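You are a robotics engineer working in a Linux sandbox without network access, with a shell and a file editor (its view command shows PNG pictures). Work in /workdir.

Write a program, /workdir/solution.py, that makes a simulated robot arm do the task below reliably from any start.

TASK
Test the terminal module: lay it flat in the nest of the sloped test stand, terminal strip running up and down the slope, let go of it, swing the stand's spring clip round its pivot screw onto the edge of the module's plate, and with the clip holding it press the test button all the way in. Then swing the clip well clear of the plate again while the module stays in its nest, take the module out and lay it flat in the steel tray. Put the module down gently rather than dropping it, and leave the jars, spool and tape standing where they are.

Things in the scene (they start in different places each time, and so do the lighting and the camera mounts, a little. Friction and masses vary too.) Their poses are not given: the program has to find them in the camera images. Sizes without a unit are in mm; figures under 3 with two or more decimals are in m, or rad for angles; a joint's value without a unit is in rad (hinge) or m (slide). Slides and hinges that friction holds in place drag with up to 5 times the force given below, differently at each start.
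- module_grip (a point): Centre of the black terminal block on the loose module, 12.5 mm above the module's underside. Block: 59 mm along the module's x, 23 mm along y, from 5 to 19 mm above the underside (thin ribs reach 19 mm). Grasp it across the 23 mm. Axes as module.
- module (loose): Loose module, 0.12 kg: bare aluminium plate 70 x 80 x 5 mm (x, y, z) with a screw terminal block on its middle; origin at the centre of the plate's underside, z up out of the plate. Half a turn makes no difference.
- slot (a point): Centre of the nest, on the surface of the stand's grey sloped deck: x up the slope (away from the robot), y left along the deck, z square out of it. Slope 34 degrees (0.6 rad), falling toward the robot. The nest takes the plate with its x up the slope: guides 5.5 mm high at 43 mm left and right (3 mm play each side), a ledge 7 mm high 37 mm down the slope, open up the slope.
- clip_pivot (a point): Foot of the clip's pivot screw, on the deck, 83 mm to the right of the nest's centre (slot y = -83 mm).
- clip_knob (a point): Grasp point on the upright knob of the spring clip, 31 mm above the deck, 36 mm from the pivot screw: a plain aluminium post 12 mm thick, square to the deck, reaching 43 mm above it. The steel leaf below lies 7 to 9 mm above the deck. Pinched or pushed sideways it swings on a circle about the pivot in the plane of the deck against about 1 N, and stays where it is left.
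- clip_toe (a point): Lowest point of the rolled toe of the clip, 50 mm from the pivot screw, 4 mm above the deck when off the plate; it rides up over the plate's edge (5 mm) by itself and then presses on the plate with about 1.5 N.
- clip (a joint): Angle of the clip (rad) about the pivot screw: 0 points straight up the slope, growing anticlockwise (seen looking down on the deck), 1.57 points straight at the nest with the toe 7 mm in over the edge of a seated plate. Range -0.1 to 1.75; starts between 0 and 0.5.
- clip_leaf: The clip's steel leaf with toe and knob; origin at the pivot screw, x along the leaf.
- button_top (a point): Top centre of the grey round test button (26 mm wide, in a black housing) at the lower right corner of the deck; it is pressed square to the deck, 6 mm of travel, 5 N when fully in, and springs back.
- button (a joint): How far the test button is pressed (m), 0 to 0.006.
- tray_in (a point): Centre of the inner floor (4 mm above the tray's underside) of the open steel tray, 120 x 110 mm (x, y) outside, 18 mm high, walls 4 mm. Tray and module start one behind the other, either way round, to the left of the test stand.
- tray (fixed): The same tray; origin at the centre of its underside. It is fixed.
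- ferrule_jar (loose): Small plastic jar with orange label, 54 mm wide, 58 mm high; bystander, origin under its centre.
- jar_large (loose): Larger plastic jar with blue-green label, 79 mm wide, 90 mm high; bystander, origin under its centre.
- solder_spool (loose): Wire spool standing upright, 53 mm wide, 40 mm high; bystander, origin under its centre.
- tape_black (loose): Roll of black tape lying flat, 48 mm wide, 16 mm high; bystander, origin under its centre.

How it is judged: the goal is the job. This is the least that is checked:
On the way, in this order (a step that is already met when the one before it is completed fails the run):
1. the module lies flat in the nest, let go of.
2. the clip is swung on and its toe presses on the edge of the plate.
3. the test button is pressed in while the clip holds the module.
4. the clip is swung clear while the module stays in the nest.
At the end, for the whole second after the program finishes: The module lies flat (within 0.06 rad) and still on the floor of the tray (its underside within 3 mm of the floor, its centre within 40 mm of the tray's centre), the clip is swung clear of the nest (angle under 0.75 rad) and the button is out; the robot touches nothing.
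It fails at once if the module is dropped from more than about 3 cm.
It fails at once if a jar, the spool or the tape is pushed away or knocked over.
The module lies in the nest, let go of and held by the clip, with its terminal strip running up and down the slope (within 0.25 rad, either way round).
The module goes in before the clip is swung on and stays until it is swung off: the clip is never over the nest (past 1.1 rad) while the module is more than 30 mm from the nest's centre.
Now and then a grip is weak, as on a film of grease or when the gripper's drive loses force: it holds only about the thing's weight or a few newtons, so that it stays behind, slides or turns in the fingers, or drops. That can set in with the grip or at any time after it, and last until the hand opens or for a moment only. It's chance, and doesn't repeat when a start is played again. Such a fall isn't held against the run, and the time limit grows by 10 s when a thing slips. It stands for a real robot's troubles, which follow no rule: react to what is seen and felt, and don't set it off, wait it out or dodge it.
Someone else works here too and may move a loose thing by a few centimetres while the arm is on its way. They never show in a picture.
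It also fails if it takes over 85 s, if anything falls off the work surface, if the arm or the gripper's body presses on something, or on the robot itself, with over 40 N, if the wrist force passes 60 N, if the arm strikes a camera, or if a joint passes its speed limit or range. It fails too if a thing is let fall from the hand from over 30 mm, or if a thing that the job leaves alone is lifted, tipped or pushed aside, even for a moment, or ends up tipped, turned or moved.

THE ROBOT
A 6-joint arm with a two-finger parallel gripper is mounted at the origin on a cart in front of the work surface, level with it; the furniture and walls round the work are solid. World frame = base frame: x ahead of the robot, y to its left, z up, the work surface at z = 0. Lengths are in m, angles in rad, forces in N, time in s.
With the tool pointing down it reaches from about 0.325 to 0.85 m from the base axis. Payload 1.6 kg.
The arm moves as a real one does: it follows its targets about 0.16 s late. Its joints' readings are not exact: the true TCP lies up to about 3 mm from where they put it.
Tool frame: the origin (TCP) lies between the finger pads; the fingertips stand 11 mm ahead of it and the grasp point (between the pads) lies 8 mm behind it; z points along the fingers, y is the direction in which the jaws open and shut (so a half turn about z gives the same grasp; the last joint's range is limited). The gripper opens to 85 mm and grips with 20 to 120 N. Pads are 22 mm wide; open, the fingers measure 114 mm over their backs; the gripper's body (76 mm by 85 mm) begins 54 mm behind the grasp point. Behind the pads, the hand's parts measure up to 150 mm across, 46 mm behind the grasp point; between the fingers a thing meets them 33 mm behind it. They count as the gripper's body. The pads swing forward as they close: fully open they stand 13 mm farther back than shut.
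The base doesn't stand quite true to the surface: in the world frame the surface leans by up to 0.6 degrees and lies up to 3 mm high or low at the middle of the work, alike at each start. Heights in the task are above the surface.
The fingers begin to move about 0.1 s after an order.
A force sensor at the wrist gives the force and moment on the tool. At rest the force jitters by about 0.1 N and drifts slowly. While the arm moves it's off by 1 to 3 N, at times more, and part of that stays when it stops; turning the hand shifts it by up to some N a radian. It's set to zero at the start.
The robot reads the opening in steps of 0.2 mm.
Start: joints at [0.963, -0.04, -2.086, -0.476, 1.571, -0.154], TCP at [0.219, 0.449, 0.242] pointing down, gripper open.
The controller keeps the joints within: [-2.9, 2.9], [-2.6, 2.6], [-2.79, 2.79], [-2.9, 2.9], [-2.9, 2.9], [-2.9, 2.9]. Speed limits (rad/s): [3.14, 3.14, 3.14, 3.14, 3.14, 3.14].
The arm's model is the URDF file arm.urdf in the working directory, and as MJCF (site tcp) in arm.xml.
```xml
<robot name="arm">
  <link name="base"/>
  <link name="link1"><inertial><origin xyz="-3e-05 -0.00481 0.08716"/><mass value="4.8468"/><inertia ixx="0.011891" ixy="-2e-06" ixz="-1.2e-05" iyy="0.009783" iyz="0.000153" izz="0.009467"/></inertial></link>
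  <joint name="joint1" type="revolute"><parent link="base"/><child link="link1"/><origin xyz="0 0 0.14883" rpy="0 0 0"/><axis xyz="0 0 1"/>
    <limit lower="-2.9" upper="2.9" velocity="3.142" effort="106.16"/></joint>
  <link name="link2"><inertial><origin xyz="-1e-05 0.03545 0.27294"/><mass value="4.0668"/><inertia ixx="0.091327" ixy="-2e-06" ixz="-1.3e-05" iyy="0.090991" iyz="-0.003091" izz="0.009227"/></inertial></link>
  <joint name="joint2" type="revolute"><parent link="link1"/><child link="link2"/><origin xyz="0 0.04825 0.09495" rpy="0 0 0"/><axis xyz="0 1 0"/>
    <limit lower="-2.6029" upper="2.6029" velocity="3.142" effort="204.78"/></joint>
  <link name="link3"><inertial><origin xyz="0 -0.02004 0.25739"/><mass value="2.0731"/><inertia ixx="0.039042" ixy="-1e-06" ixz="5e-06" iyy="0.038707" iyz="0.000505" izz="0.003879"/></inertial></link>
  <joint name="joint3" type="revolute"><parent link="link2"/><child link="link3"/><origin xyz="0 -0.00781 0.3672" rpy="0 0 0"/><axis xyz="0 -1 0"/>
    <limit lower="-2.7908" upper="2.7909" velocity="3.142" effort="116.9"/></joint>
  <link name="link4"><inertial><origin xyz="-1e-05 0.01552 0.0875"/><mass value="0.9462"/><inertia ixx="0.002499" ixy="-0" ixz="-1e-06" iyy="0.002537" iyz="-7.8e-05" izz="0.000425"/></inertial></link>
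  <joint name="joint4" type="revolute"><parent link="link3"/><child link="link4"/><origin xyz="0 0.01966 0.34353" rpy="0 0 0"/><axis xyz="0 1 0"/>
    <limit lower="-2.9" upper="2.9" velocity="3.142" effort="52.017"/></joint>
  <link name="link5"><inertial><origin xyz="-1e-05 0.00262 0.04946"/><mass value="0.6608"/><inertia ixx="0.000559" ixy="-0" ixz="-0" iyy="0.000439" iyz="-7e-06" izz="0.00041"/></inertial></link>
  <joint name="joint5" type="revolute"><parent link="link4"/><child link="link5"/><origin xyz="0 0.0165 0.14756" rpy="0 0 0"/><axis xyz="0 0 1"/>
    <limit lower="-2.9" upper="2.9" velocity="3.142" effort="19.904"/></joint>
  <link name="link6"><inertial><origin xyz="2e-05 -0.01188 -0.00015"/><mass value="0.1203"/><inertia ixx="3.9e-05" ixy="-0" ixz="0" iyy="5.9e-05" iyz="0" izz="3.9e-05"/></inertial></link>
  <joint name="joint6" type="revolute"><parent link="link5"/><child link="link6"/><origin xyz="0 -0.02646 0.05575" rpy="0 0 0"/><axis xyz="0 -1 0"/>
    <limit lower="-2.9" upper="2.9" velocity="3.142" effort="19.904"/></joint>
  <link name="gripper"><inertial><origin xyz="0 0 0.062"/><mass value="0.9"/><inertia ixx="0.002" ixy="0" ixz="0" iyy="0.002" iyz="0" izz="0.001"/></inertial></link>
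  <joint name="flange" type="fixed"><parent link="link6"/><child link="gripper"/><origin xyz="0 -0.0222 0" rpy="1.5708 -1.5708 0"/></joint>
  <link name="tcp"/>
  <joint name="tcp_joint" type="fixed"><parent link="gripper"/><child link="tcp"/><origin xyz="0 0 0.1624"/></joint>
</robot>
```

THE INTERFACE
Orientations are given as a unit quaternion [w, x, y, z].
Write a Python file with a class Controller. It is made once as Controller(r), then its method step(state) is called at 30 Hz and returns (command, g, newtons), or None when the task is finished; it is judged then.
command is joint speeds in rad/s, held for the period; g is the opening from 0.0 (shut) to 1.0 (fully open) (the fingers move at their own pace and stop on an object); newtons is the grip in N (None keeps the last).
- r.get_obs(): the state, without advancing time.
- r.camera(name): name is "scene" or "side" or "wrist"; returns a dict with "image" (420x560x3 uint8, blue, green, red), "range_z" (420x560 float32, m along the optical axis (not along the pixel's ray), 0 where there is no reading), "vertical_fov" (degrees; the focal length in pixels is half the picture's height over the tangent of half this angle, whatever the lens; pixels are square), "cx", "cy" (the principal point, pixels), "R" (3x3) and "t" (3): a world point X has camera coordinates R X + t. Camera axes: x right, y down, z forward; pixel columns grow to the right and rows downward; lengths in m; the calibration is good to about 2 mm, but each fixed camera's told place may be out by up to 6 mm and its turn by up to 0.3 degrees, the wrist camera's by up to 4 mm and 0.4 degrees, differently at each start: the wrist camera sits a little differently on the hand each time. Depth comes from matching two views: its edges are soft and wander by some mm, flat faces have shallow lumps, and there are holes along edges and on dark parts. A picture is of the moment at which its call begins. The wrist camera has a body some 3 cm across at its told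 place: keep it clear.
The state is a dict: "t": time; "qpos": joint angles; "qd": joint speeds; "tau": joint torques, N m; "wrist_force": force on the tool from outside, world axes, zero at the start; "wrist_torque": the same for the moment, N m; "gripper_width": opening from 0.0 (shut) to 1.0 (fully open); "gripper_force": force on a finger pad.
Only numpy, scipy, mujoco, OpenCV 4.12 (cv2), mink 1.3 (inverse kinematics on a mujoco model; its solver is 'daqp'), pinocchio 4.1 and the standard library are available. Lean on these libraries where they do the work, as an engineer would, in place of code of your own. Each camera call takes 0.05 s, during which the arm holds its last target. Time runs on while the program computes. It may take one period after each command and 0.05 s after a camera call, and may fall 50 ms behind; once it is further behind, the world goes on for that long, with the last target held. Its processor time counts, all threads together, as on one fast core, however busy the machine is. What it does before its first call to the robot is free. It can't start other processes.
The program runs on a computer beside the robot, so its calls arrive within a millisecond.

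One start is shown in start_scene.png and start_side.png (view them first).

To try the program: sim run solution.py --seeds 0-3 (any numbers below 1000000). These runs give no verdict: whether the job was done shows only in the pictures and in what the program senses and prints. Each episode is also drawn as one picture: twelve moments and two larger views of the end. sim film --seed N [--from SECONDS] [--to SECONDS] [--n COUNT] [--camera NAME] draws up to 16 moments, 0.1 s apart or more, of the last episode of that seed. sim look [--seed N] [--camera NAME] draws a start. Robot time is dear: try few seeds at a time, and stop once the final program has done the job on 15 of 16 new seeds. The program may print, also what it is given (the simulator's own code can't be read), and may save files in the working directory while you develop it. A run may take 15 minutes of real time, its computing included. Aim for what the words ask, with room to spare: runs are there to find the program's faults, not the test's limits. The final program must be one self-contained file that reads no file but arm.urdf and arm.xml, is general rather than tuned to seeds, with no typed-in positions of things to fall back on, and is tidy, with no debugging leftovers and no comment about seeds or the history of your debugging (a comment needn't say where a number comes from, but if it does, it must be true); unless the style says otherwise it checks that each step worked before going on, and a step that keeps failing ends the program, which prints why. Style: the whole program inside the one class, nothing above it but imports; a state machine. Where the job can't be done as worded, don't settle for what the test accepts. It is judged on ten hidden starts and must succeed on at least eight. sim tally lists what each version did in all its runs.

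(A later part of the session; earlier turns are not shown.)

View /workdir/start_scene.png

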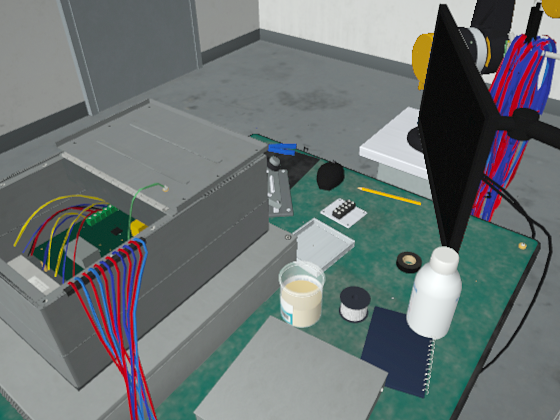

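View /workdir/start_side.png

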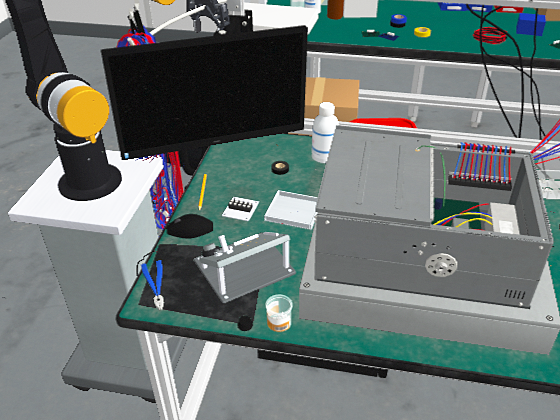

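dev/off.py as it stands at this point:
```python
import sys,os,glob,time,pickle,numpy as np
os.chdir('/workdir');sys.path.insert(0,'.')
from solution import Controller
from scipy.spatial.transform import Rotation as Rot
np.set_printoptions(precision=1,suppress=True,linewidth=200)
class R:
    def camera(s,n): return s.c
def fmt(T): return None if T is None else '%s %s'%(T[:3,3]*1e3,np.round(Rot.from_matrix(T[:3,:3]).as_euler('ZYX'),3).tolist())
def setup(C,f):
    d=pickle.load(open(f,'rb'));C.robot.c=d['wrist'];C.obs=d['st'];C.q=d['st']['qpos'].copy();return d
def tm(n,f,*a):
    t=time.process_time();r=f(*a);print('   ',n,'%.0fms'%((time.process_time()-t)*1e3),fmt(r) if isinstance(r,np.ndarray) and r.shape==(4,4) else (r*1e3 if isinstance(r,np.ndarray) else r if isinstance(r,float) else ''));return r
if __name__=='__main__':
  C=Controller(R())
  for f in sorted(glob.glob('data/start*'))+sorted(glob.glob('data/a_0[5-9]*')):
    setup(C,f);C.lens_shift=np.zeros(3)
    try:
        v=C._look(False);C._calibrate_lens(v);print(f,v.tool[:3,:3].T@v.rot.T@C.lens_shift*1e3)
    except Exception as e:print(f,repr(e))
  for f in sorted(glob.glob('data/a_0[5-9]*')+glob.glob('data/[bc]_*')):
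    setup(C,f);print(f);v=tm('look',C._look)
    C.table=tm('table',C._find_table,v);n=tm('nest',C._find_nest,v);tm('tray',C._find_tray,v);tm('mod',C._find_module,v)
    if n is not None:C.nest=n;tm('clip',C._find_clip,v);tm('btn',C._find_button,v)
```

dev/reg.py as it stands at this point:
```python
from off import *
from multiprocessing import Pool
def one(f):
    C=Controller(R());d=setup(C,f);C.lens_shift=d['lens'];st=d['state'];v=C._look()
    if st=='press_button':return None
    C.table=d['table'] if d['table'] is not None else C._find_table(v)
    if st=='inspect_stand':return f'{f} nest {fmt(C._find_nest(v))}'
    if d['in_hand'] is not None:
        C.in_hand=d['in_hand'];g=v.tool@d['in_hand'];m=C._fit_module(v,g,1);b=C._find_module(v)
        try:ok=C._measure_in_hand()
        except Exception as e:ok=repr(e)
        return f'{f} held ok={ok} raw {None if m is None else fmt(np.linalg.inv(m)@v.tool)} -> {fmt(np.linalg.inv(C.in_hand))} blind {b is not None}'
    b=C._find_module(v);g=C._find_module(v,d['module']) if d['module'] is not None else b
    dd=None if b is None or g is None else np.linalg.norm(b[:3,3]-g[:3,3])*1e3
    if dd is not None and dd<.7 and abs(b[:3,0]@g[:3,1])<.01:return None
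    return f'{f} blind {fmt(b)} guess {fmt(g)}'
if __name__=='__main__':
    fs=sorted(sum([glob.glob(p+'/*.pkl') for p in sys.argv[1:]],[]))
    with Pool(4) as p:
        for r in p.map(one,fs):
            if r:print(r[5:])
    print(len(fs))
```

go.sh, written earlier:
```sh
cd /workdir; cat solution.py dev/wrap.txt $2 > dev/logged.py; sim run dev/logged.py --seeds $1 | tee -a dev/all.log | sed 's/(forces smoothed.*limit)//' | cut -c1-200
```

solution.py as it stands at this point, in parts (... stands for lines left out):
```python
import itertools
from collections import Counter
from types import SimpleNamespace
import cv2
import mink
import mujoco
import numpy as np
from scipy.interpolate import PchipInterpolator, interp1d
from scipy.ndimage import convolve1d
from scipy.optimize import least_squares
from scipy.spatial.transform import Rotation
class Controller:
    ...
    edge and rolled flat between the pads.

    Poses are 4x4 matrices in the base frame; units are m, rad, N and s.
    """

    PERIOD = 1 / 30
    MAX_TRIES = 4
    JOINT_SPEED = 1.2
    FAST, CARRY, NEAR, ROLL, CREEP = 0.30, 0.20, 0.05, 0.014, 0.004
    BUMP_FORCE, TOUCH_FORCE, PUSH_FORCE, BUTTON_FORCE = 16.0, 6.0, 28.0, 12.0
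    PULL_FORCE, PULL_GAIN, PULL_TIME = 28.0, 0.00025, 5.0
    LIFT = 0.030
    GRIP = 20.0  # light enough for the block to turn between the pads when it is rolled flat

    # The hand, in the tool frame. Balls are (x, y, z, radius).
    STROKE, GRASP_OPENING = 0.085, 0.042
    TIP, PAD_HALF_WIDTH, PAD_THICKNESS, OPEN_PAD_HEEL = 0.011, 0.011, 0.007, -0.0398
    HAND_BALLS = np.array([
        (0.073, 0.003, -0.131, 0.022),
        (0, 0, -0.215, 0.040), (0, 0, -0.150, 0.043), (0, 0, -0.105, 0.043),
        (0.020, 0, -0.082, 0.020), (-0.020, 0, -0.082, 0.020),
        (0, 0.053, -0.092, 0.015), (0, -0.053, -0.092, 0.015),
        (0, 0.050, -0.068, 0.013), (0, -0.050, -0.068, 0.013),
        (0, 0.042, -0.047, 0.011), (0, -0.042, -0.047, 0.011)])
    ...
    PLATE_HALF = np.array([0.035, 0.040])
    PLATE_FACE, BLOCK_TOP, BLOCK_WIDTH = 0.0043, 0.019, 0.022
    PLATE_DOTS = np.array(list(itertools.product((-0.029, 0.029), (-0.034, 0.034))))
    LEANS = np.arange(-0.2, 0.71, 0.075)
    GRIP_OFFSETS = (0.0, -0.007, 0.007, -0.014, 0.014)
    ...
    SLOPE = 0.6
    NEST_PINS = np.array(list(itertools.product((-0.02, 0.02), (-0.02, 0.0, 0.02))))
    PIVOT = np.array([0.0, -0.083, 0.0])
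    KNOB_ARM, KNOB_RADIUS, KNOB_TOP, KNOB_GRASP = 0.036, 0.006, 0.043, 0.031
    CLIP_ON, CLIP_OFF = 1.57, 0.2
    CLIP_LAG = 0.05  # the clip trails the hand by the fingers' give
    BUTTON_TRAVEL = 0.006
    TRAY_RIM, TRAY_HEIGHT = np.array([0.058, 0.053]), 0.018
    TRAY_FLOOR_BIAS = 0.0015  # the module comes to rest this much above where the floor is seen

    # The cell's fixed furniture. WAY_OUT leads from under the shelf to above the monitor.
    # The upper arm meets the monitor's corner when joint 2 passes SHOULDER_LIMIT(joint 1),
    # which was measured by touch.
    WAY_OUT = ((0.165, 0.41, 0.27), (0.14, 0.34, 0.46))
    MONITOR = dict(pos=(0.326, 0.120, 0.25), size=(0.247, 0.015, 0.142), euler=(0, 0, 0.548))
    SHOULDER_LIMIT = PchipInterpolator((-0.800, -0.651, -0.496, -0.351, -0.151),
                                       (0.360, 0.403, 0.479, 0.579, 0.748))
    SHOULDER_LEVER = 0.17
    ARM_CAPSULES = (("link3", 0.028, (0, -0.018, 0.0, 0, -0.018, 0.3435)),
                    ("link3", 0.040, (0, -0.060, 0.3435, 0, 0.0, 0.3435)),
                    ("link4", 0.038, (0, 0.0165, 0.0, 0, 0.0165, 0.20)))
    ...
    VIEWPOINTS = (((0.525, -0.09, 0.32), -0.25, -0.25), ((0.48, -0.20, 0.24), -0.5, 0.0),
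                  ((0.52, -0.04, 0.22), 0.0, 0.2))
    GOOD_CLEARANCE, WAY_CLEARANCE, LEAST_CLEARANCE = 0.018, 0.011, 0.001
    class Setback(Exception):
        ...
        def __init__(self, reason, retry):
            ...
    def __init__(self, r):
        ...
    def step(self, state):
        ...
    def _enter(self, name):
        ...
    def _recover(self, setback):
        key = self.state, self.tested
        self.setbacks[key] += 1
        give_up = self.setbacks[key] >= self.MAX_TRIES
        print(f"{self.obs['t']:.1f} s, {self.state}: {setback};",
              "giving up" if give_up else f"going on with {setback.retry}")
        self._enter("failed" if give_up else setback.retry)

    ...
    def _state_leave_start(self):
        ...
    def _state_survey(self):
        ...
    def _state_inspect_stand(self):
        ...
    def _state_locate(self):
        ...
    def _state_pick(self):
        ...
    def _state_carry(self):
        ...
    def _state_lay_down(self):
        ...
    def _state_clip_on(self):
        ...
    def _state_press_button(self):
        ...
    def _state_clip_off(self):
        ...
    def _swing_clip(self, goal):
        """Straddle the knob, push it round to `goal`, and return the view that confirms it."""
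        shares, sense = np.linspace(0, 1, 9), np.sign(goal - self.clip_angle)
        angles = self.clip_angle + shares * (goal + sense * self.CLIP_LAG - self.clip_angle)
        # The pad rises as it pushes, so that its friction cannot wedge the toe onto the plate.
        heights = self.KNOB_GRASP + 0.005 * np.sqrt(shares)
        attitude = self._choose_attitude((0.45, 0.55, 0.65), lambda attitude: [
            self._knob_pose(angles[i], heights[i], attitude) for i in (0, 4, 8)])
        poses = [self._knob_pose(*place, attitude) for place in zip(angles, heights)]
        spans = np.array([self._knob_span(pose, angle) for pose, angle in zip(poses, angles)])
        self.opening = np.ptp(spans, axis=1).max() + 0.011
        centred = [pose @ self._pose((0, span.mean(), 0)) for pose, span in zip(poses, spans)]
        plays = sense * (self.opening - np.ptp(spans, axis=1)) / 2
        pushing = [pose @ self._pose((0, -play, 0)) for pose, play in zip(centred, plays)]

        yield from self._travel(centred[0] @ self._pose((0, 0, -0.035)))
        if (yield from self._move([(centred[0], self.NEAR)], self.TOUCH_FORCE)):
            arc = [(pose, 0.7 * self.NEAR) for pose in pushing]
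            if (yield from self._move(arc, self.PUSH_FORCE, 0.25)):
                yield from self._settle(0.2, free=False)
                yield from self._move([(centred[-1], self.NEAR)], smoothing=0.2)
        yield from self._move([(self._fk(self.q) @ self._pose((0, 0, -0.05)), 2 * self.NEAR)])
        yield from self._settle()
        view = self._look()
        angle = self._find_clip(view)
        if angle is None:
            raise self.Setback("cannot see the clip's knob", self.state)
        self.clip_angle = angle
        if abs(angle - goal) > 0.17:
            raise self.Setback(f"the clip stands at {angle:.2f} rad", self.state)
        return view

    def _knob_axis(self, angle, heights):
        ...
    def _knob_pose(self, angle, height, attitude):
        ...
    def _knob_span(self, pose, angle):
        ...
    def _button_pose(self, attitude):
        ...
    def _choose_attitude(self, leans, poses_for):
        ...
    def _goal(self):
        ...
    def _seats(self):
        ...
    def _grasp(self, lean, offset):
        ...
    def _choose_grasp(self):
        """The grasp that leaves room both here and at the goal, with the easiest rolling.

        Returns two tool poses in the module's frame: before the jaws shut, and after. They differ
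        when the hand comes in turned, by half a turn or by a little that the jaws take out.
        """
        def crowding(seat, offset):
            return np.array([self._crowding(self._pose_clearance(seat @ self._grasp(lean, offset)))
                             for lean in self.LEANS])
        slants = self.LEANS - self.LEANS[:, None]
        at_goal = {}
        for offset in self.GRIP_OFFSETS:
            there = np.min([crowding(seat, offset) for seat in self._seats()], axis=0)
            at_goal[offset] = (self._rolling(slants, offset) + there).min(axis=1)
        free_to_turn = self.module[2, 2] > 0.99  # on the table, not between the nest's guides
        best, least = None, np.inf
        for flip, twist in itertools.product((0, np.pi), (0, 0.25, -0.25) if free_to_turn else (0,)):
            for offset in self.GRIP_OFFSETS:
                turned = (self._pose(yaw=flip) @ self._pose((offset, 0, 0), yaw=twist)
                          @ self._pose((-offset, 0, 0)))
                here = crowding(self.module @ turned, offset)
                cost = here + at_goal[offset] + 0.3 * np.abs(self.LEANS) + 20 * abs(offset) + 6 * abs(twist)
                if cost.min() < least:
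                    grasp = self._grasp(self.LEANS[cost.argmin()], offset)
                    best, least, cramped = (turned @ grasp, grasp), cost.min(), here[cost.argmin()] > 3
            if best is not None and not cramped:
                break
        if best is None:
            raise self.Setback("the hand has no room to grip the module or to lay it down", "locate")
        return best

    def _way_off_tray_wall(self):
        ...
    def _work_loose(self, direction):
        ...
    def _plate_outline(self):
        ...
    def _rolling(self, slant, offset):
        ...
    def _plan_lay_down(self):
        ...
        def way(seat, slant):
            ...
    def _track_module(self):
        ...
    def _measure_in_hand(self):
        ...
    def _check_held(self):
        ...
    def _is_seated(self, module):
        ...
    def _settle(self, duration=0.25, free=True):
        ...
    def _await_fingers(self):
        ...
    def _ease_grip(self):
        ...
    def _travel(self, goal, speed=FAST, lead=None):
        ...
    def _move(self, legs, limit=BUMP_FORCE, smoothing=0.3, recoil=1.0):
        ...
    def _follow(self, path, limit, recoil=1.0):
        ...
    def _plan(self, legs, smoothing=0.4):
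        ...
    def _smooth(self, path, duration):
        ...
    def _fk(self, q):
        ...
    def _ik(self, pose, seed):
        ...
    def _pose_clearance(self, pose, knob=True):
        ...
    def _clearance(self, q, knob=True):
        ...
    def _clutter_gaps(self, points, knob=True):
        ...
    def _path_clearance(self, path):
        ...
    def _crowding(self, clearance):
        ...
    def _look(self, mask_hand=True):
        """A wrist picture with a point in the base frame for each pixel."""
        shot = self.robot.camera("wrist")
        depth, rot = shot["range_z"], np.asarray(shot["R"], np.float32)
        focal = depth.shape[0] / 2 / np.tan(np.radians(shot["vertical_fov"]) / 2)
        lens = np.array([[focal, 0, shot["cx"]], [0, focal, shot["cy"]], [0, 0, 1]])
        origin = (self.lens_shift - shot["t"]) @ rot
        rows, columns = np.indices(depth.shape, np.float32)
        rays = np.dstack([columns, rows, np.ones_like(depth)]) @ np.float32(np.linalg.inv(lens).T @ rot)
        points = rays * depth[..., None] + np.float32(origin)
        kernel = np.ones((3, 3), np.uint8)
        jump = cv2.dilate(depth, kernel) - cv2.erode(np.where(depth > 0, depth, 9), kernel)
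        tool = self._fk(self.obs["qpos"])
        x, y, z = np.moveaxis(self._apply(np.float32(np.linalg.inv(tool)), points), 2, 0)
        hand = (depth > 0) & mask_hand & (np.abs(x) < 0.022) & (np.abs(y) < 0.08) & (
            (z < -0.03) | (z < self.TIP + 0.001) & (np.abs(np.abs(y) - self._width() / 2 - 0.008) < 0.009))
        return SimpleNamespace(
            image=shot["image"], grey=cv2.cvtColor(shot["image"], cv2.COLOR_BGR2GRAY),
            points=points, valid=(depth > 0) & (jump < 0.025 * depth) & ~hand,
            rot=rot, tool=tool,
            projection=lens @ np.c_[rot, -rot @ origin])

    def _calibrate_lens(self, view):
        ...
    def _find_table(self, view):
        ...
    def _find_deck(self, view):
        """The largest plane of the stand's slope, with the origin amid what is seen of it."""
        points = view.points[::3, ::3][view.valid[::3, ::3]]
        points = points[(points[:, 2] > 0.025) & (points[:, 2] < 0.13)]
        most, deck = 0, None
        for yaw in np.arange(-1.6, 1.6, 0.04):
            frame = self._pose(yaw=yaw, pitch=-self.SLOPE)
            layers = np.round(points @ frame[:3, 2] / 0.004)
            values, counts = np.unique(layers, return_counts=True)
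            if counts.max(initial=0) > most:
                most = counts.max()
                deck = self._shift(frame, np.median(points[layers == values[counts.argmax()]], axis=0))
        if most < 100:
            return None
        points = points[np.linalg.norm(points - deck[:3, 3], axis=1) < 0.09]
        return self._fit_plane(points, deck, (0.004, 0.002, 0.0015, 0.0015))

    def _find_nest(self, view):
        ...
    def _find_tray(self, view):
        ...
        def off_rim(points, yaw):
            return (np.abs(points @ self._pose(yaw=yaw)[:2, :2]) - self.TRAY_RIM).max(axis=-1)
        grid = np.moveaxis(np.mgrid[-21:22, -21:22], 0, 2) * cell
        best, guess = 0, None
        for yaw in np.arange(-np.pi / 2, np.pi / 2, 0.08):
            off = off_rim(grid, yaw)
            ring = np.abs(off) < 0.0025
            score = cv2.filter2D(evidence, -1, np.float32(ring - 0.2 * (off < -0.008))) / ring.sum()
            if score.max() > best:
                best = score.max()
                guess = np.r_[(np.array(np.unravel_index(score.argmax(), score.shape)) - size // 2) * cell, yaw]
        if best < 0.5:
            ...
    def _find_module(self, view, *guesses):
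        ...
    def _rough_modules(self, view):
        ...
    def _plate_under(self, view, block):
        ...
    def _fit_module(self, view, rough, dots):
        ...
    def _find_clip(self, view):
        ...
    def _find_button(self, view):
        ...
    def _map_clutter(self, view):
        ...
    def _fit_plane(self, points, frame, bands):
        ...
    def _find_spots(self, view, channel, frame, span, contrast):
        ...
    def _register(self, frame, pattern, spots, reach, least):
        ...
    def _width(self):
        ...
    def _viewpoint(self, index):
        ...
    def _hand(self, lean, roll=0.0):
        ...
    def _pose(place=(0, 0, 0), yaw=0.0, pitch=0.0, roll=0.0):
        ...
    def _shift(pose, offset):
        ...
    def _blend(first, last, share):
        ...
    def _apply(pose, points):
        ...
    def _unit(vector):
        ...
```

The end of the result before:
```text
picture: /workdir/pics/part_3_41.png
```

```bash
cd /workdir && cat > dev/t34.py <<'E'
from off import *
C=Controller(R());C.nest=C._pose((.52,-.2,.068),yaw=-.59,pitch=-.6);N=np.linalg.inv(C.nest)
for a0,goal,lean,roll in ((1.55,.2,.55,0),(1.55,.2,.65,0),(1.55,.2,.55,-.2),(.2,1.57,.55,0)):
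    shares,sense=np.linspace(0,1,9),np.sign(goal-a0)
    angles=a0+shares*(goal+sense*.05-a0);heights=.031+.005*np.sqrt(shares);att=C.nest@C._hand(lean,roll)
    poses=[C._knob_pose(a,h,att) for a,h in zip(angles,heights)];spans=np.array([C._knob_span(p,a) for p,a in zip(poses,angles)])
    op=np.ptp(spans,axis=1).max()+.011
    cen=[p@C._pose((0,s.mean(),0)) for p,s in zip(poses,spans)];plays=sense*(op-np.ptp(spans,axis=1))/2
    push=[p@C._pose((0,-pl,0)) for p,pl in zip(cen,plays)]
    print(a0,lean,roll,'open',op*1e3)
    for p,a in zip(push,angles):
        turn=np.linspace(0,2*np.pi,90);ring=.006*np.c_[np.cos(turn),np.sin(turn)]@C.nest[:3,:2].T
        skin=(C._knob_axis(a,np.linspace(.01,.043,100))[:,None]+ring).reshape(-1,3);loc=C._apply(np.linalg.inv(p),skin);loc=loc[loc[:,2]<.011]
        c=loc[np.argmax(sense*loc[:,1])]
        tips=C._apply(N@p,np.array([(x*.011,y*(op/2+t),.011) for x in(-1,1) for y in(-1,1) for t in (0,.007)]))
        print('  %.2f contact in tool'%a,c*1e3,'lowest tip %.1f'%(tips[:,2].min()*1e3),'normal z %.2f'%(-sense*(N@p)[2,1]))
E
cd dev; python t34.py; grep -h -E "attitude" all.log | sort | uniq -c
```

View /workdir/pics/part_3_41.png

```text
1.55 0.55 0 open 31.650183816936835
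  1.55 contact in tool [ -0.1 -15.9  -1.1] lowest tip 12.3 normal z -0.52
  1.38 contact in tool [ -0.9 -15.9   0.3] lowest tip 12.8 normal z -0.51
  1.20 contact in tool [ -1.5 -15.8   0.7] lowest tip 13.1 normal z -0.48
  1.03 contact in tool [ -2.  -15.8   0.8] lowest tip 13.9 normal z -0.43
  0.85 contact in tool [ -2.3 -15.8   0.8] lowest tip 15.2 normal z -0.36
  0.68 contact in tool [ -2.8 -15.8   0.8] lowest tip 16.9 normal z -0.29
  0.50 contact in tool [ -3.1 -15.8   0.7] lowest tip 19.0 normal z -0.22
  0.33 contact in tool [ -3.4 -15.9   0.6] lowest tip 21.3 normal z -0.14
  0.15 contact in tool [ -3.5 -15.8   0.4] lowest tip 23.9 normal z -0.07
1.55 0.65 0 open 33.231190832851965
  1.55 contact in tool [ -0.1 -16.6   0.1] lowest tip 9.8 normal z -0.60
  1.38 contact in tool [ -0.8 -16.6   1.3] lowest tip 9.9 normal z -0.59
  1.20 contact in tool [ -1.6 -16.7   1.6] lowest tip 10.2 normal z -0.54
  1.03 contact in tool [ -2.2 -16.6   1.6] lowest tip 11.3 normal z -0.48
  0.85 contact in tool [ -2.6 -16.6   1.4] lowest tip 12.9 normal z -0.41
  0.68 contact in tool [ -3.1 -16.7   1.3] lowest tip 15.0 normal z -0.33
  0.50 contact in tool [ -3.4 -16.6   1.1] lowest tip 17.4 normal z -0.24
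  0.33 contact in tool [ -3.6 -16.7   0.9] lowest tip 20.1 normal z -0.16
  0.15 contact in tool [ -4.1 -16.6   0.9] lowest tip 23.0 normal z -0.07
1.55 0.55 -0.2 open 31.226594594579872
  1.55 contact in tool [ -2.  -15.6  -1.2] lowest tip 10.8 normal z -0.49
  1.38 contact in tool [ -2.3 -15.6  -0.2] lowest tip 12.5 normal z -0.44
  1.20 contact in tool [ -3.  -15.7   0.1] lowest tip 14.0 normal z -0.37
  1.03 contact in tool [ -3.1 -15.6  -0. ] lowest tip 15.9 normal z -0.30
  0.85 contact in tool [ -3.4 -15.6  -0. ] lowest tip 18.1 normal z -0.22
  0.68 contact in tool [ -4.  -15.6   0.1] lowest tip 20.6 normal z -0.14
  0.50 contact in tool [ -4.1 -15.7  -0.1] lowest tip 23.2 normal z -0.06
  0.33 contact in tool [  3.2 -15.6  10.9] lowest tip 25.2 normal z 0.02
  0.15 contact in tool [  3.4 -15.8  11. ] lowest tip 24.5 normal z 0.10
0.2 0.55 0 open 29.040081674686625
  0.20 contact in tool [ 3.6 14.7 11. ] lowest tip 19.9 normal z 0.09
  0.38 contact in tool [ 4.  14.8 11. ] lowest tip 20.8 normal z 0.17
  0.56 contact in tool [ 3.8 15.  11. ] lowest tip 20.7 normal z 0.24
  0.73 contact in tool [ 2.9 14.9 11. ] lowest tip 20.5 normal z 0.32
  0.91 contact in tool [ 2.8 15.1 10.9] lowest tip 20.5 normal z 0.39
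  1.09 contact in tool [ 2.  15.3 11. ] lowest tip 20.7 normal z 0.45
  1.27 contact in tool [ 1.8 15.4 10.9] lowest tip 21.3 normal z 0.49
  1.44 contact in tool [ 0.7 15.4 10.9] lowest tip 22.2 normal z 0.52
  1.62 contact in tool [-0.2 15.2 10.8] lowest tip 22.9 normal z 0.52
      6          attitude [0.45, -0.0]
     34          attitude [0.55, -0.0]
      5          attitude [0.55, -0.2]
     10          attitude [0.65, -0.0]
      2          attitude [0.65, -0.2]
      2          attitude [0.65, -0.4]
      7          attitude [0.75, -0.0]
```

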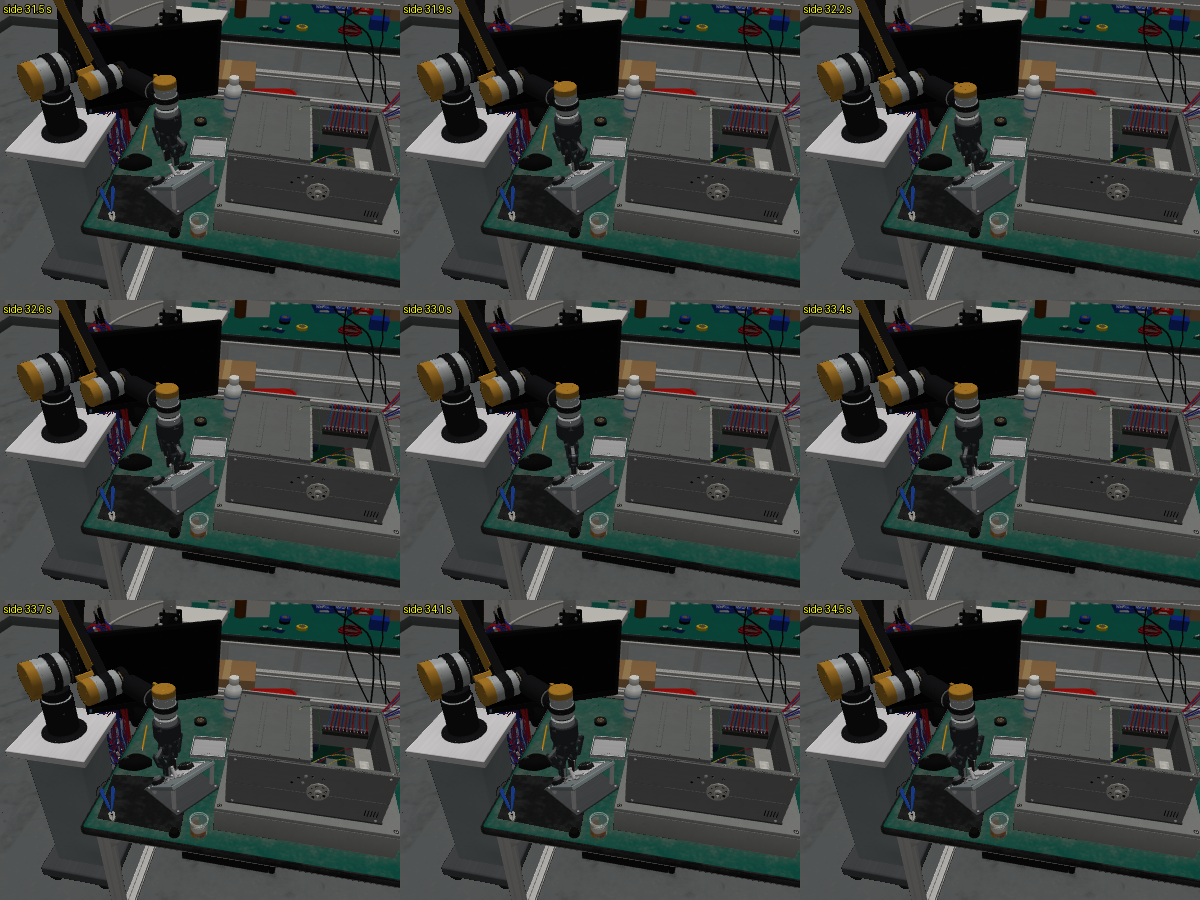

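```bash
cd /workdir && python - <<'E'
s=open('solution.py').read()
def rep(a,b):
    global s
    assert s.count(a)==1,a
    s=s.replace(a,b)
rep("self.KNOB_GRASP + 0.005 * np.sqrt(shares)","self.KNOB_GRASP + 0.008 * np.sin(shares * np.pi / 2)")
rep("give_up = self.setbacks[key] >= self.MAX_TRIES","give_up = setback.retry == \"failed\" or self.setbacks[key] >= self.MAX_TRIES")
rep("# the module comes to rest this much above where the floor is seen","# the module comes to rest about this much above the floor as seen")
rep('''    PULL_FORCE, PULL_GAIN, PULL_TIME = 28.0, 0.00025, 5.0
''','''    PULL_FORCE, PULL_GAIN, PULL_TIME = 28.0, 0.00025, 5.0  # for a plate caught on the tray
''')
rep('''    JOINT_SPEED = 1.2
    FAST, CARRY, NEAR, ROLL, CREEP = 0.30, 0.20, 0.05, 0.014, 0.004
''','''    JOINT_SPEED = 1.2
    FAST, CARRY, NEAR, ROLL, CREEP = 0.30, 0.20, 0.05, 0.014, 0.004  # speeds of the hand
''')
open('solution.py','w').write(s)
E
awk 'length>100 {print FILENAME":"FNR": "length": "$0}' solution.py; python -m pyflakes solution.py 2>&1 | head; for c in $(grep -oE "\b[A-Z][A-Z_]{2,}\b" solution.py | sort -u); do n=$(grep -cE "\b$c\b" solution.py); [ $n -lt 2 ] && echo "$c $n"; done; for f in $(grep -oE "def _[a-z_]+" solution.py | cut -c5-); do n=$(grep -cE "\b$f\b" solution.py); [ $n -lt 2 ] && echo "$f $n"; done
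```

```text
solution.py:178: 103:             yield from self._move([(self._shift(self._fk(self.q), (-0.015, 0.015, -0.01)), self.NEAR)])
solution.py:247: 107:             if abs(self._width() - self.BLOCK_WIDTH) < 0.003 and self.obs["gripper_force"] > self.GRIP / 2:
solution.py:266: 101:         """Touch down, roll the plate flat if it arrives at a slant, and let go once it is seated."""
solution.py:278: 102:             roll = [(self._shift(pose, high * up), self.ROLL) for pose, high in zip(plan.roll, highs)]
solution.py:464: 101:         for flip, twist in itertools.product((0, np.pi), (0, 0.25, -0.25) if free_to_turn else (0,)):
solution.py:469: 108:                 cost = here + at_goal[offset] + 0.3 * np.abs(self.LEANS) + 20 * abs(offset) + 6 * abs(twist)
solution.py:472: 103:                     best, least, cramped = (turned @ grasp, grasp), cost.min(), here[cost.argmin()] > 3
solution.py:476: 101:             raise self.Setback("the hand has no room to grip the module or to lay it down", "locate")
solution.py:582: 107:         return np.hypot(x, y) < 0.03 if self.tested else x < 0.008 and y < 0.005 and abs(local[0, 1]) < 0.1
solution.py:587: 101:         """Stand still; when touching nothing, bring the joint target into line with the readings."""
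solution.py:618: 103:             first, last = (pose if rise is None else self._shift(pose, (0, 0, top + rise - pose[2, 3]))
solution.py:758: 104:         rays = np.dstack([columns, rows, np.ones_like(depth)]) @ np.float32(np.linalg.inv(lens).T @ rot)
solution.py:765: 107:             (z < -0.03) | (z < self.TIP + 0.001) & (np.abs(np.abs(y) - self._width() / 2 - 0.008) < 0.009))
solution.py:780: 103:         faces = [np.median(y[pads & (np.abs(x + 0.002) < 0.004) & (y * side > 0)]) for side in (-1, 1)]
solution.py:787: 101:         error = np.array([self.PAD_HALF_WIDTH - flank_x, -np.mean(faces), self.OPEN_PAD_HEEL - heel])
solution.py:795: 101:         return self._fit_plane(points, self._pose(np.median(points, axis=0)), (0.006, 0.003, 0.0015))
solution.py:808: 103:                 deck = self._shift(frame, np.median(points[layers == values[counts.argmax()]], axis=0))
solution.py:844: 112:                 guess = np.r_[(np.array(np.unravel_index(score.argmax(), score.shape)) - size // 2) * cell, yaw]
solution.py:851: 104:         floor = np.median(local[off_rim(local[:, :2] - (x, y), yaw) < -0.012, 2]) + self.TRAY_FLOOR_BIAS
solution.py:869: 102:             dark = cv2.morphologyEx(np.uint8(raised & (view.grey < threshold)), cv2.MORPH_CLOSE, None)
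solution.py:902: 101:         """Refine a rough pose on the plate's face and at least `dots` of the dots in its corners."""
solution.py:933: 107:         local = local[(np.abs(local[:, 0] + 0.045) < 0.025) & (np.abs(local[:, 1] - self.PIVOT[1]) < 0.025)
solution.py:961: 102:             dx, dy, height = np.linalg.lstsq(np.c_[local[:, :2], np.ones(len(local))], local[:, 2])[0]
solution.py:969: 101:         to_plane = np.array([[cell, 0, -half * cell], [0, cell, -half * cell], [0, 0, 0], [0, 0, 1]])
INTER_LINEAR 1
MORPH_CLOSE 1
TCP 1
WARP_INVERSE_MAP 1
ZYX 1
_state_leave_start 1
_state_survey 1
_state_inspect_stand 1
_state_locate 1
_state_pick 1
_state_carry 1
_state_lay_down 1
_state_clip_on 1
_state_press_button 1
_state_clip_off 1
```

```bash
cd /workdir && cp solution.py dev/before_wrap.py && python - <<'E'
s=open('solution.py').read()
def rep(a,b):
    global s
    assert s.count(a)==1,a
    s=s.replace(a,b)
rep('''            yield from self._move([(self._shift(self._fk(self.q), (-0.015, 0.015, -0.01)), self.NEAR)])
''','''            aside = self._shift(self._fk(self.q), (-0.015, 0.015, -0.01))
            yield from self._move([(aside, self.NEAR)])
''')
rep('''            if abs(self._width() - self.BLOCK_WIDTH) < 0.003 and self.obs["gripper_force"] > self.GRIP / 2:
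''','''            on_block = abs(self._width() - self.BLOCK_WIDTH) < 0.003
            if on_block and self.obs["gripper_force"] > self.GRIP / 2:
''')
rep('"""Touch down, roll the plate flat if it arrives at a slant, and let go once it is seated."""','"""Touch down, roll the plate flat if it is at a slant, and let go once it is seated."""')
rep('''            roll = [(self._shift(pose, high * up), self.ROLL) for pose, high in zip(plan.roll, highs)]
''','''            roll = [(self._shift(pose, high * up), self.ROLL)
                    for pose, high in zip(plan.roll, highs)]
''')
rep('''        free_to_turn = self.module[2, 2] > 0.99  # on the table, not between the nest's guides
''','''        # A module lying level can turn to follow the jaws; one between the nest's guides cannot.
        twists = (0, 0.25, -0.25) if self.module[2, 2] > 0.99 else (0,)
''')
rep("itertools.product((0, np.pi), (0, 0.25, -0.25) if free_to_turn else (0,)):","itertools.product((0, np.pi), twists):")
rep('''                cost = here + at_goal[offset] + 0.3 * np.abs(self.LEANS) + 20 * abs(offset) + 6 * abs(twist)
''','''                cost = (here + at_goal[offset]
                        + 0.3 * np.abs(self.LEANS) + 20 * abs(offset) + 6 * abs(twist))
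''')
rep('''                    best, least, cramped = (turned @ grasp, grasp), cost.min(), here[cost.argmin()] > 3
''','''                    best, least = (turned @ grasp, grasp), cost.min()
                    cramped = here[cost.argmin()] > 3
''')
rep('"the hand has no room to grip the module or to lay it down"','"the hand has no room to grip the module or lay it down"')
rep('''        return np.hypot(x, y) < 0.03 if self.tested else x < 0.008 and y < 0.005 and abs(local[0, 1]) < 0.1
''','''        if self.tested:
            return np.hypot(x, y) < 0.03
        return x < 0.008 and y < 0.005 and abs(local[0, 1]) < 0.1
''')
rep('"""Stand still; when touching nothing, bring the joint target into line with the readings."""','"""Stand still; when touching nothing, draw the joint target toward the readings."""')
rep('''            first, last = (pose if rise is None else self._shift(pose, (0, 0, top + rise - pose[2, 3]))
                           for pose in (start, goal))
''','''            first, last = (self._shift(pose, (0, 0, 0 if rise is None else top + rise - pose[2, 3]))
                           for pose in (start, goal))
''')
rep('''        rays = np.dstack([columns, rows, np.ones_like(depth)]) @ np.float32(np.linalg.inv(lens).T @ rot)
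''','''        pixels = np.dstack([columns, rows, np.ones_like(depth)])
        rays = pixels @ np.float32(np.linalg.inv(lens).T @ rot)
''')
rep('''        hand = (depth > 0) & mask_hand & (np.abs(x) < 0.022) & (np.abs(y) < 0.08) & (
            (z < -0.03) | (z < self.TIP + 0.001) & (np.abs(np.abs(y) - self._width() / 2 - 0.008) < 0.009))
''','''        pads = (z < self.TIP + 0.001) & (np.abs(np.abs(y) - self._width() / 2 - 0.008) < 0.009)
        hand = mask_hand & (np.abs(x) < 0.022) & (np.abs(y) < 0.08) & (pads | (z < -0.03))
''')
rep('''            rot=rot, tool=tool,
            projection=lens @ np.c_[rot, -rot @ origin])''','''            rot=rot, tool=tool, projection=lens @ np.c_[rot, -rot @ origin])''')
rep('''        faces = [np.median(y[pads & (np.abs(x + 0.002) < 0.004) & (y * side > 0)]) for side in (-1, 1)]
        behind_face = np.abs(y - np.mean(faces)) - half
''','''        faces = pads & (np.abs(x + 0.002) < 0.004)
        middle = np.mean([np.median(y[faces & (y * side > 0)]) for side in (-1, 1)])
        behind_face = np.abs(y - middle) - half
''')
rep("-np.mean(faces), self.OPEN_PAD_HEEL","-middle, self.OPEN_PAD_HEEL")
rep('''        return self._fit_plane(points, self._pose(np.median(points, axis=0)), (0.006, 0.003, 0.0015))
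''','''        level = self._pose(np.median(points, axis=0))
        return self._fit_plane(points, level, (0.006, 0.003, 0.0015))
''')
rep('''                most = counts.max()
                deck = self._shift(frame, np.median(points[layers == values[counts.argmax()]], axis=0))
''','''                most, layer = counts.max(), points[layers == values[counts.argmax()]]
                deck = self._shift(frame, np.median(layer, axis=0))
''')
rep('''                best = score.max()
                guess = np.r_[(np.array(np.unravel_index(score.argmax(), score.shape)) - size // 2) * cell, yaw]
''','''                peak = np.array(np.unravel_index(score.argmax(), score.shape))
                best, guess = score.max(), np.r_[(peak - size // 2) * cell, yaw]
''')
rep('''        floor = np.median(local[off_rim(local[:, :2] - (x, y), yaw) < -0.012, 2]) + self.TRAY_FLOOR_BIAS
        return self.table @ self._pose((x, y, floor), yaw=yaw)
''','''        floor = np.median(local[off_rim(local[:, :2] - (x, y), yaw) < -0.012, 2])
        return self.table @ self._pose((x, y, floor + self.TRAY_FLOOR_BIAS), yaw=yaw)
''')
rep('''            dark = cv2.morphologyEx(np.uint8(raised & (view.grey < threshold)), cv2.MORPH_CLOSE, None)
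''','''            dark = np.uint8(raised & (view.grey < threshold))
            dark = cv2.morphologyEx(dark, cv2.MORPH_CLOSE, None)
''')
rep('"""Refine a rough pose on the plate\'s face and at least `dots` of the dots in its corners."""','"""Refine a rough pose on the plate\'s face and at least `dots` of its corner dots."""')
rep('''        local = local[(np.abs(local[:, 0] + 0.045) < 0.025) & (np.abs(local[:, 1] - self.PIVOT[1]) < 0.025)
                      & (local[:, 2] > 0.015) & (local[:, 2] < 0.030)]
''','''        x, y, z = (local - self.PIVOT).T
        local = local[(x > -0.07) & (x < -0.02) & (np.abs(y) < 0.025) & (z > 0.015) & (z < 0.030)]
''')
rep('''            dx, dy, height = np.linalg.lstsq(np.c_[local[:, :2], np.ones(len(local))], local[:, 2])[0]
''','''            terms = np.c_[local[:, :2], np.ones(len(local))]
            dx, dy, height = np.linalg.lstsq(terms, local[:, 2])[0]
''')
rep('''        to_plane = np.array([[cell, 0, -half * cell], [0, cell, -half * cell], [0, 0, 0], [0, 0, 1]])
''','''        corner = -half * cell
        to_plane = np.array([[cell, 0, corner], [0, cell, corner], [0, 0, 0], [0, 0, 1]])
''')
open('solution.py','w').write(s)
E
awk 'length>100 {print FNR": "length}' solution.py; cd dev && sed -i 's/C._find_module(v,d\[.module.\]) if/C._find_module(v,d["module"]) if/' reg.py && OMP_NUM_THREADS=1 python reg.py data/rjeluj1es data/r0se_onp_ | cut -c1-200; cd .. && bash dev/go.sh 41 | grep -v -E "leave_start|printed|drawn"
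```

```text
r0se_onp_/03_inspect_stand.pkl nest [ 520.2 -241.1   67.3] [-0.698, -0.586, -0.006]
r0se_onp_/07_lay_down.pkl held ok=True raw [-13.5   0.2  21.9] [0.0, 0.099, -3.14] -> [-13.5  -0.   21.9] [0.0, 0.099, -3.142] blind True
r0se_onp_/08_lay_down.pkl held ok=True raw [-9.9  0.2 21.2] [-0.0, 0.629, 3.141] -> [-9.9 -0.  21.2] [0.0, 0.629, 3.142] blind False
r0se_onp_/16_pick.pkl blind None guess [ 518.9 -240.2   66.8] [-0.696, -0.59, -0.007]
r0se_onp_/17_lay_down.pkl held ok=True raw [-10.7   0.2  23.2] [-0.004, 0.698, -3.141] -> [-10.7  -0.   23.2] [0.0, 0.698, 3.142] blind False
r0se_onp_/18_lay_down.pkl held ok=True raw [-10.5   0.3  23.1] [-0.008, 0.706, 3.133] -> [-10.5  -0.   23.1] [0.0, 0.706, 3.142] blind False
rjeluj1es/03_inspect_stand.pkl nest [ 520.4 -200.6   68.4] [-0.588, -0.582, -0.005]
rjeluj1es/06_pick.pkl blind None guess [441.2 -37.6   4.7] [0.086, 0.015, 0.007]
rjeluj1es/07_lay_down.pkl held ok=True raw [ 3.4  0.  23.1] [0.0, 0.622, -3.142] -> [ 3.4 -0.  23.1] [0.0, 0.622, 3.142] blind False
rjeluj1es/08_lay_down.pkl held ok=True raw [ 3.4  0.1 23. ] [-0.002, 0.623, 3.141] -> [ 3.4 -0.  23. ] [0.0, 0.623, 3.142] blind False
rjeluj1es/16_pick.pkl blind None guess [ 519.4 -199.9   67.3] [-0.586, -0.581, -0.006]
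rjeluj1es/17_lay_down.pkl held ok=True raw [ 3.8  0.2 28.3] [-0.007, 0.63, -3.139] -> [ 3.8 -0.  28.3] [0.0, 0.63, 3.142] blind False
rjeluj1es/18_lay_down.pkl held ok=True raw [ 1.3  0.2 27.7] [-0.005, 0.401, 3.134] -> [ 1.3 -0.  27.7] [0.0, 0.401, 3.142] blind True
38
seed 41: ran (48.85 s, 0.7 s of it while the program computed)
  peaks : {'wrist_N': 17.2, 'joint_speed': 0.37}; upsets: ['module was moved 15 mm at 4.7 s']
    /workdir/data/r8kze_lvn
    3.8 survey [clr 1000 Fmax 1] lens [0.  1.  2.9] tray [547.5  -7.9   9. ] [0.099, 0.016, 0.001] mod [437.3 -24.5   5.7] [0.082, 0.015, 0.007]
    5.5 inspect_stand [clr 34 Fmax 3] nest [ 520.4 -200.6   68.4] [-0.59, -0.583, -0.004] clip 0.22 btn [-41.6 -82.9  21.5]
    10.0 pick [clr 27 Fmax 5] tool in module [ 3.2  0.  22.9] [0.0, 0.625, 3.142] w 21.9
    11.7 carry [clr 27 Fmax 5] tool in module [ 3.2  0.  22.9] [0.0, 0.625, 3.142] w 21.9
    16.0 lay_down [clr 13 Fmax 14] in goal [ 2.   0.4 -0.2] [-0.0, 0.001, 0.001]
    16.3 locate [clr 35 Fmax 2] in goal [-1.8  0.4  0. ] [0.001, -0.002, 0.001]
         attitude [0.55, -0.2]
    21.7 clip_on [clr 13 Fmax 7] clip 1.56
         attitude [0.65, -0.2]
    29.3 press_button [clr 11 Fmax 17] 
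         attitude [0.55, -0.0]
    36.0 clip_off [clr 13 Fmax 13] clip 0.18
    36.3 locate [clr 34 Fmax 1] in goal [ -49.  -187.9   57.8] [-0.692, -0.596, 0.005]
    39.3 pick [clr 13 Fmax 8] tool in module [ 3.2  0.  22.9] [0.0, 0.625, 3.142] w 21.9
    41.3 carry [clr 14 Fmax 8] tool in module [ 3.2  0.  22.9] [0.0, 0.625, 3.142] w 21.9
    46.8 lay_down [clr 18 Fmax 11] in goal [ 0.4 -0.4 -0.9] [0.0, -0.001, -0.001]
    47.5 s: the module is tested and lies in the tray
    47.5 locate [clr 31 Fmax 3] in goal [ 0.1 -0.4 -0.7] [0.001, -0.003, 0.006]
1 run
```

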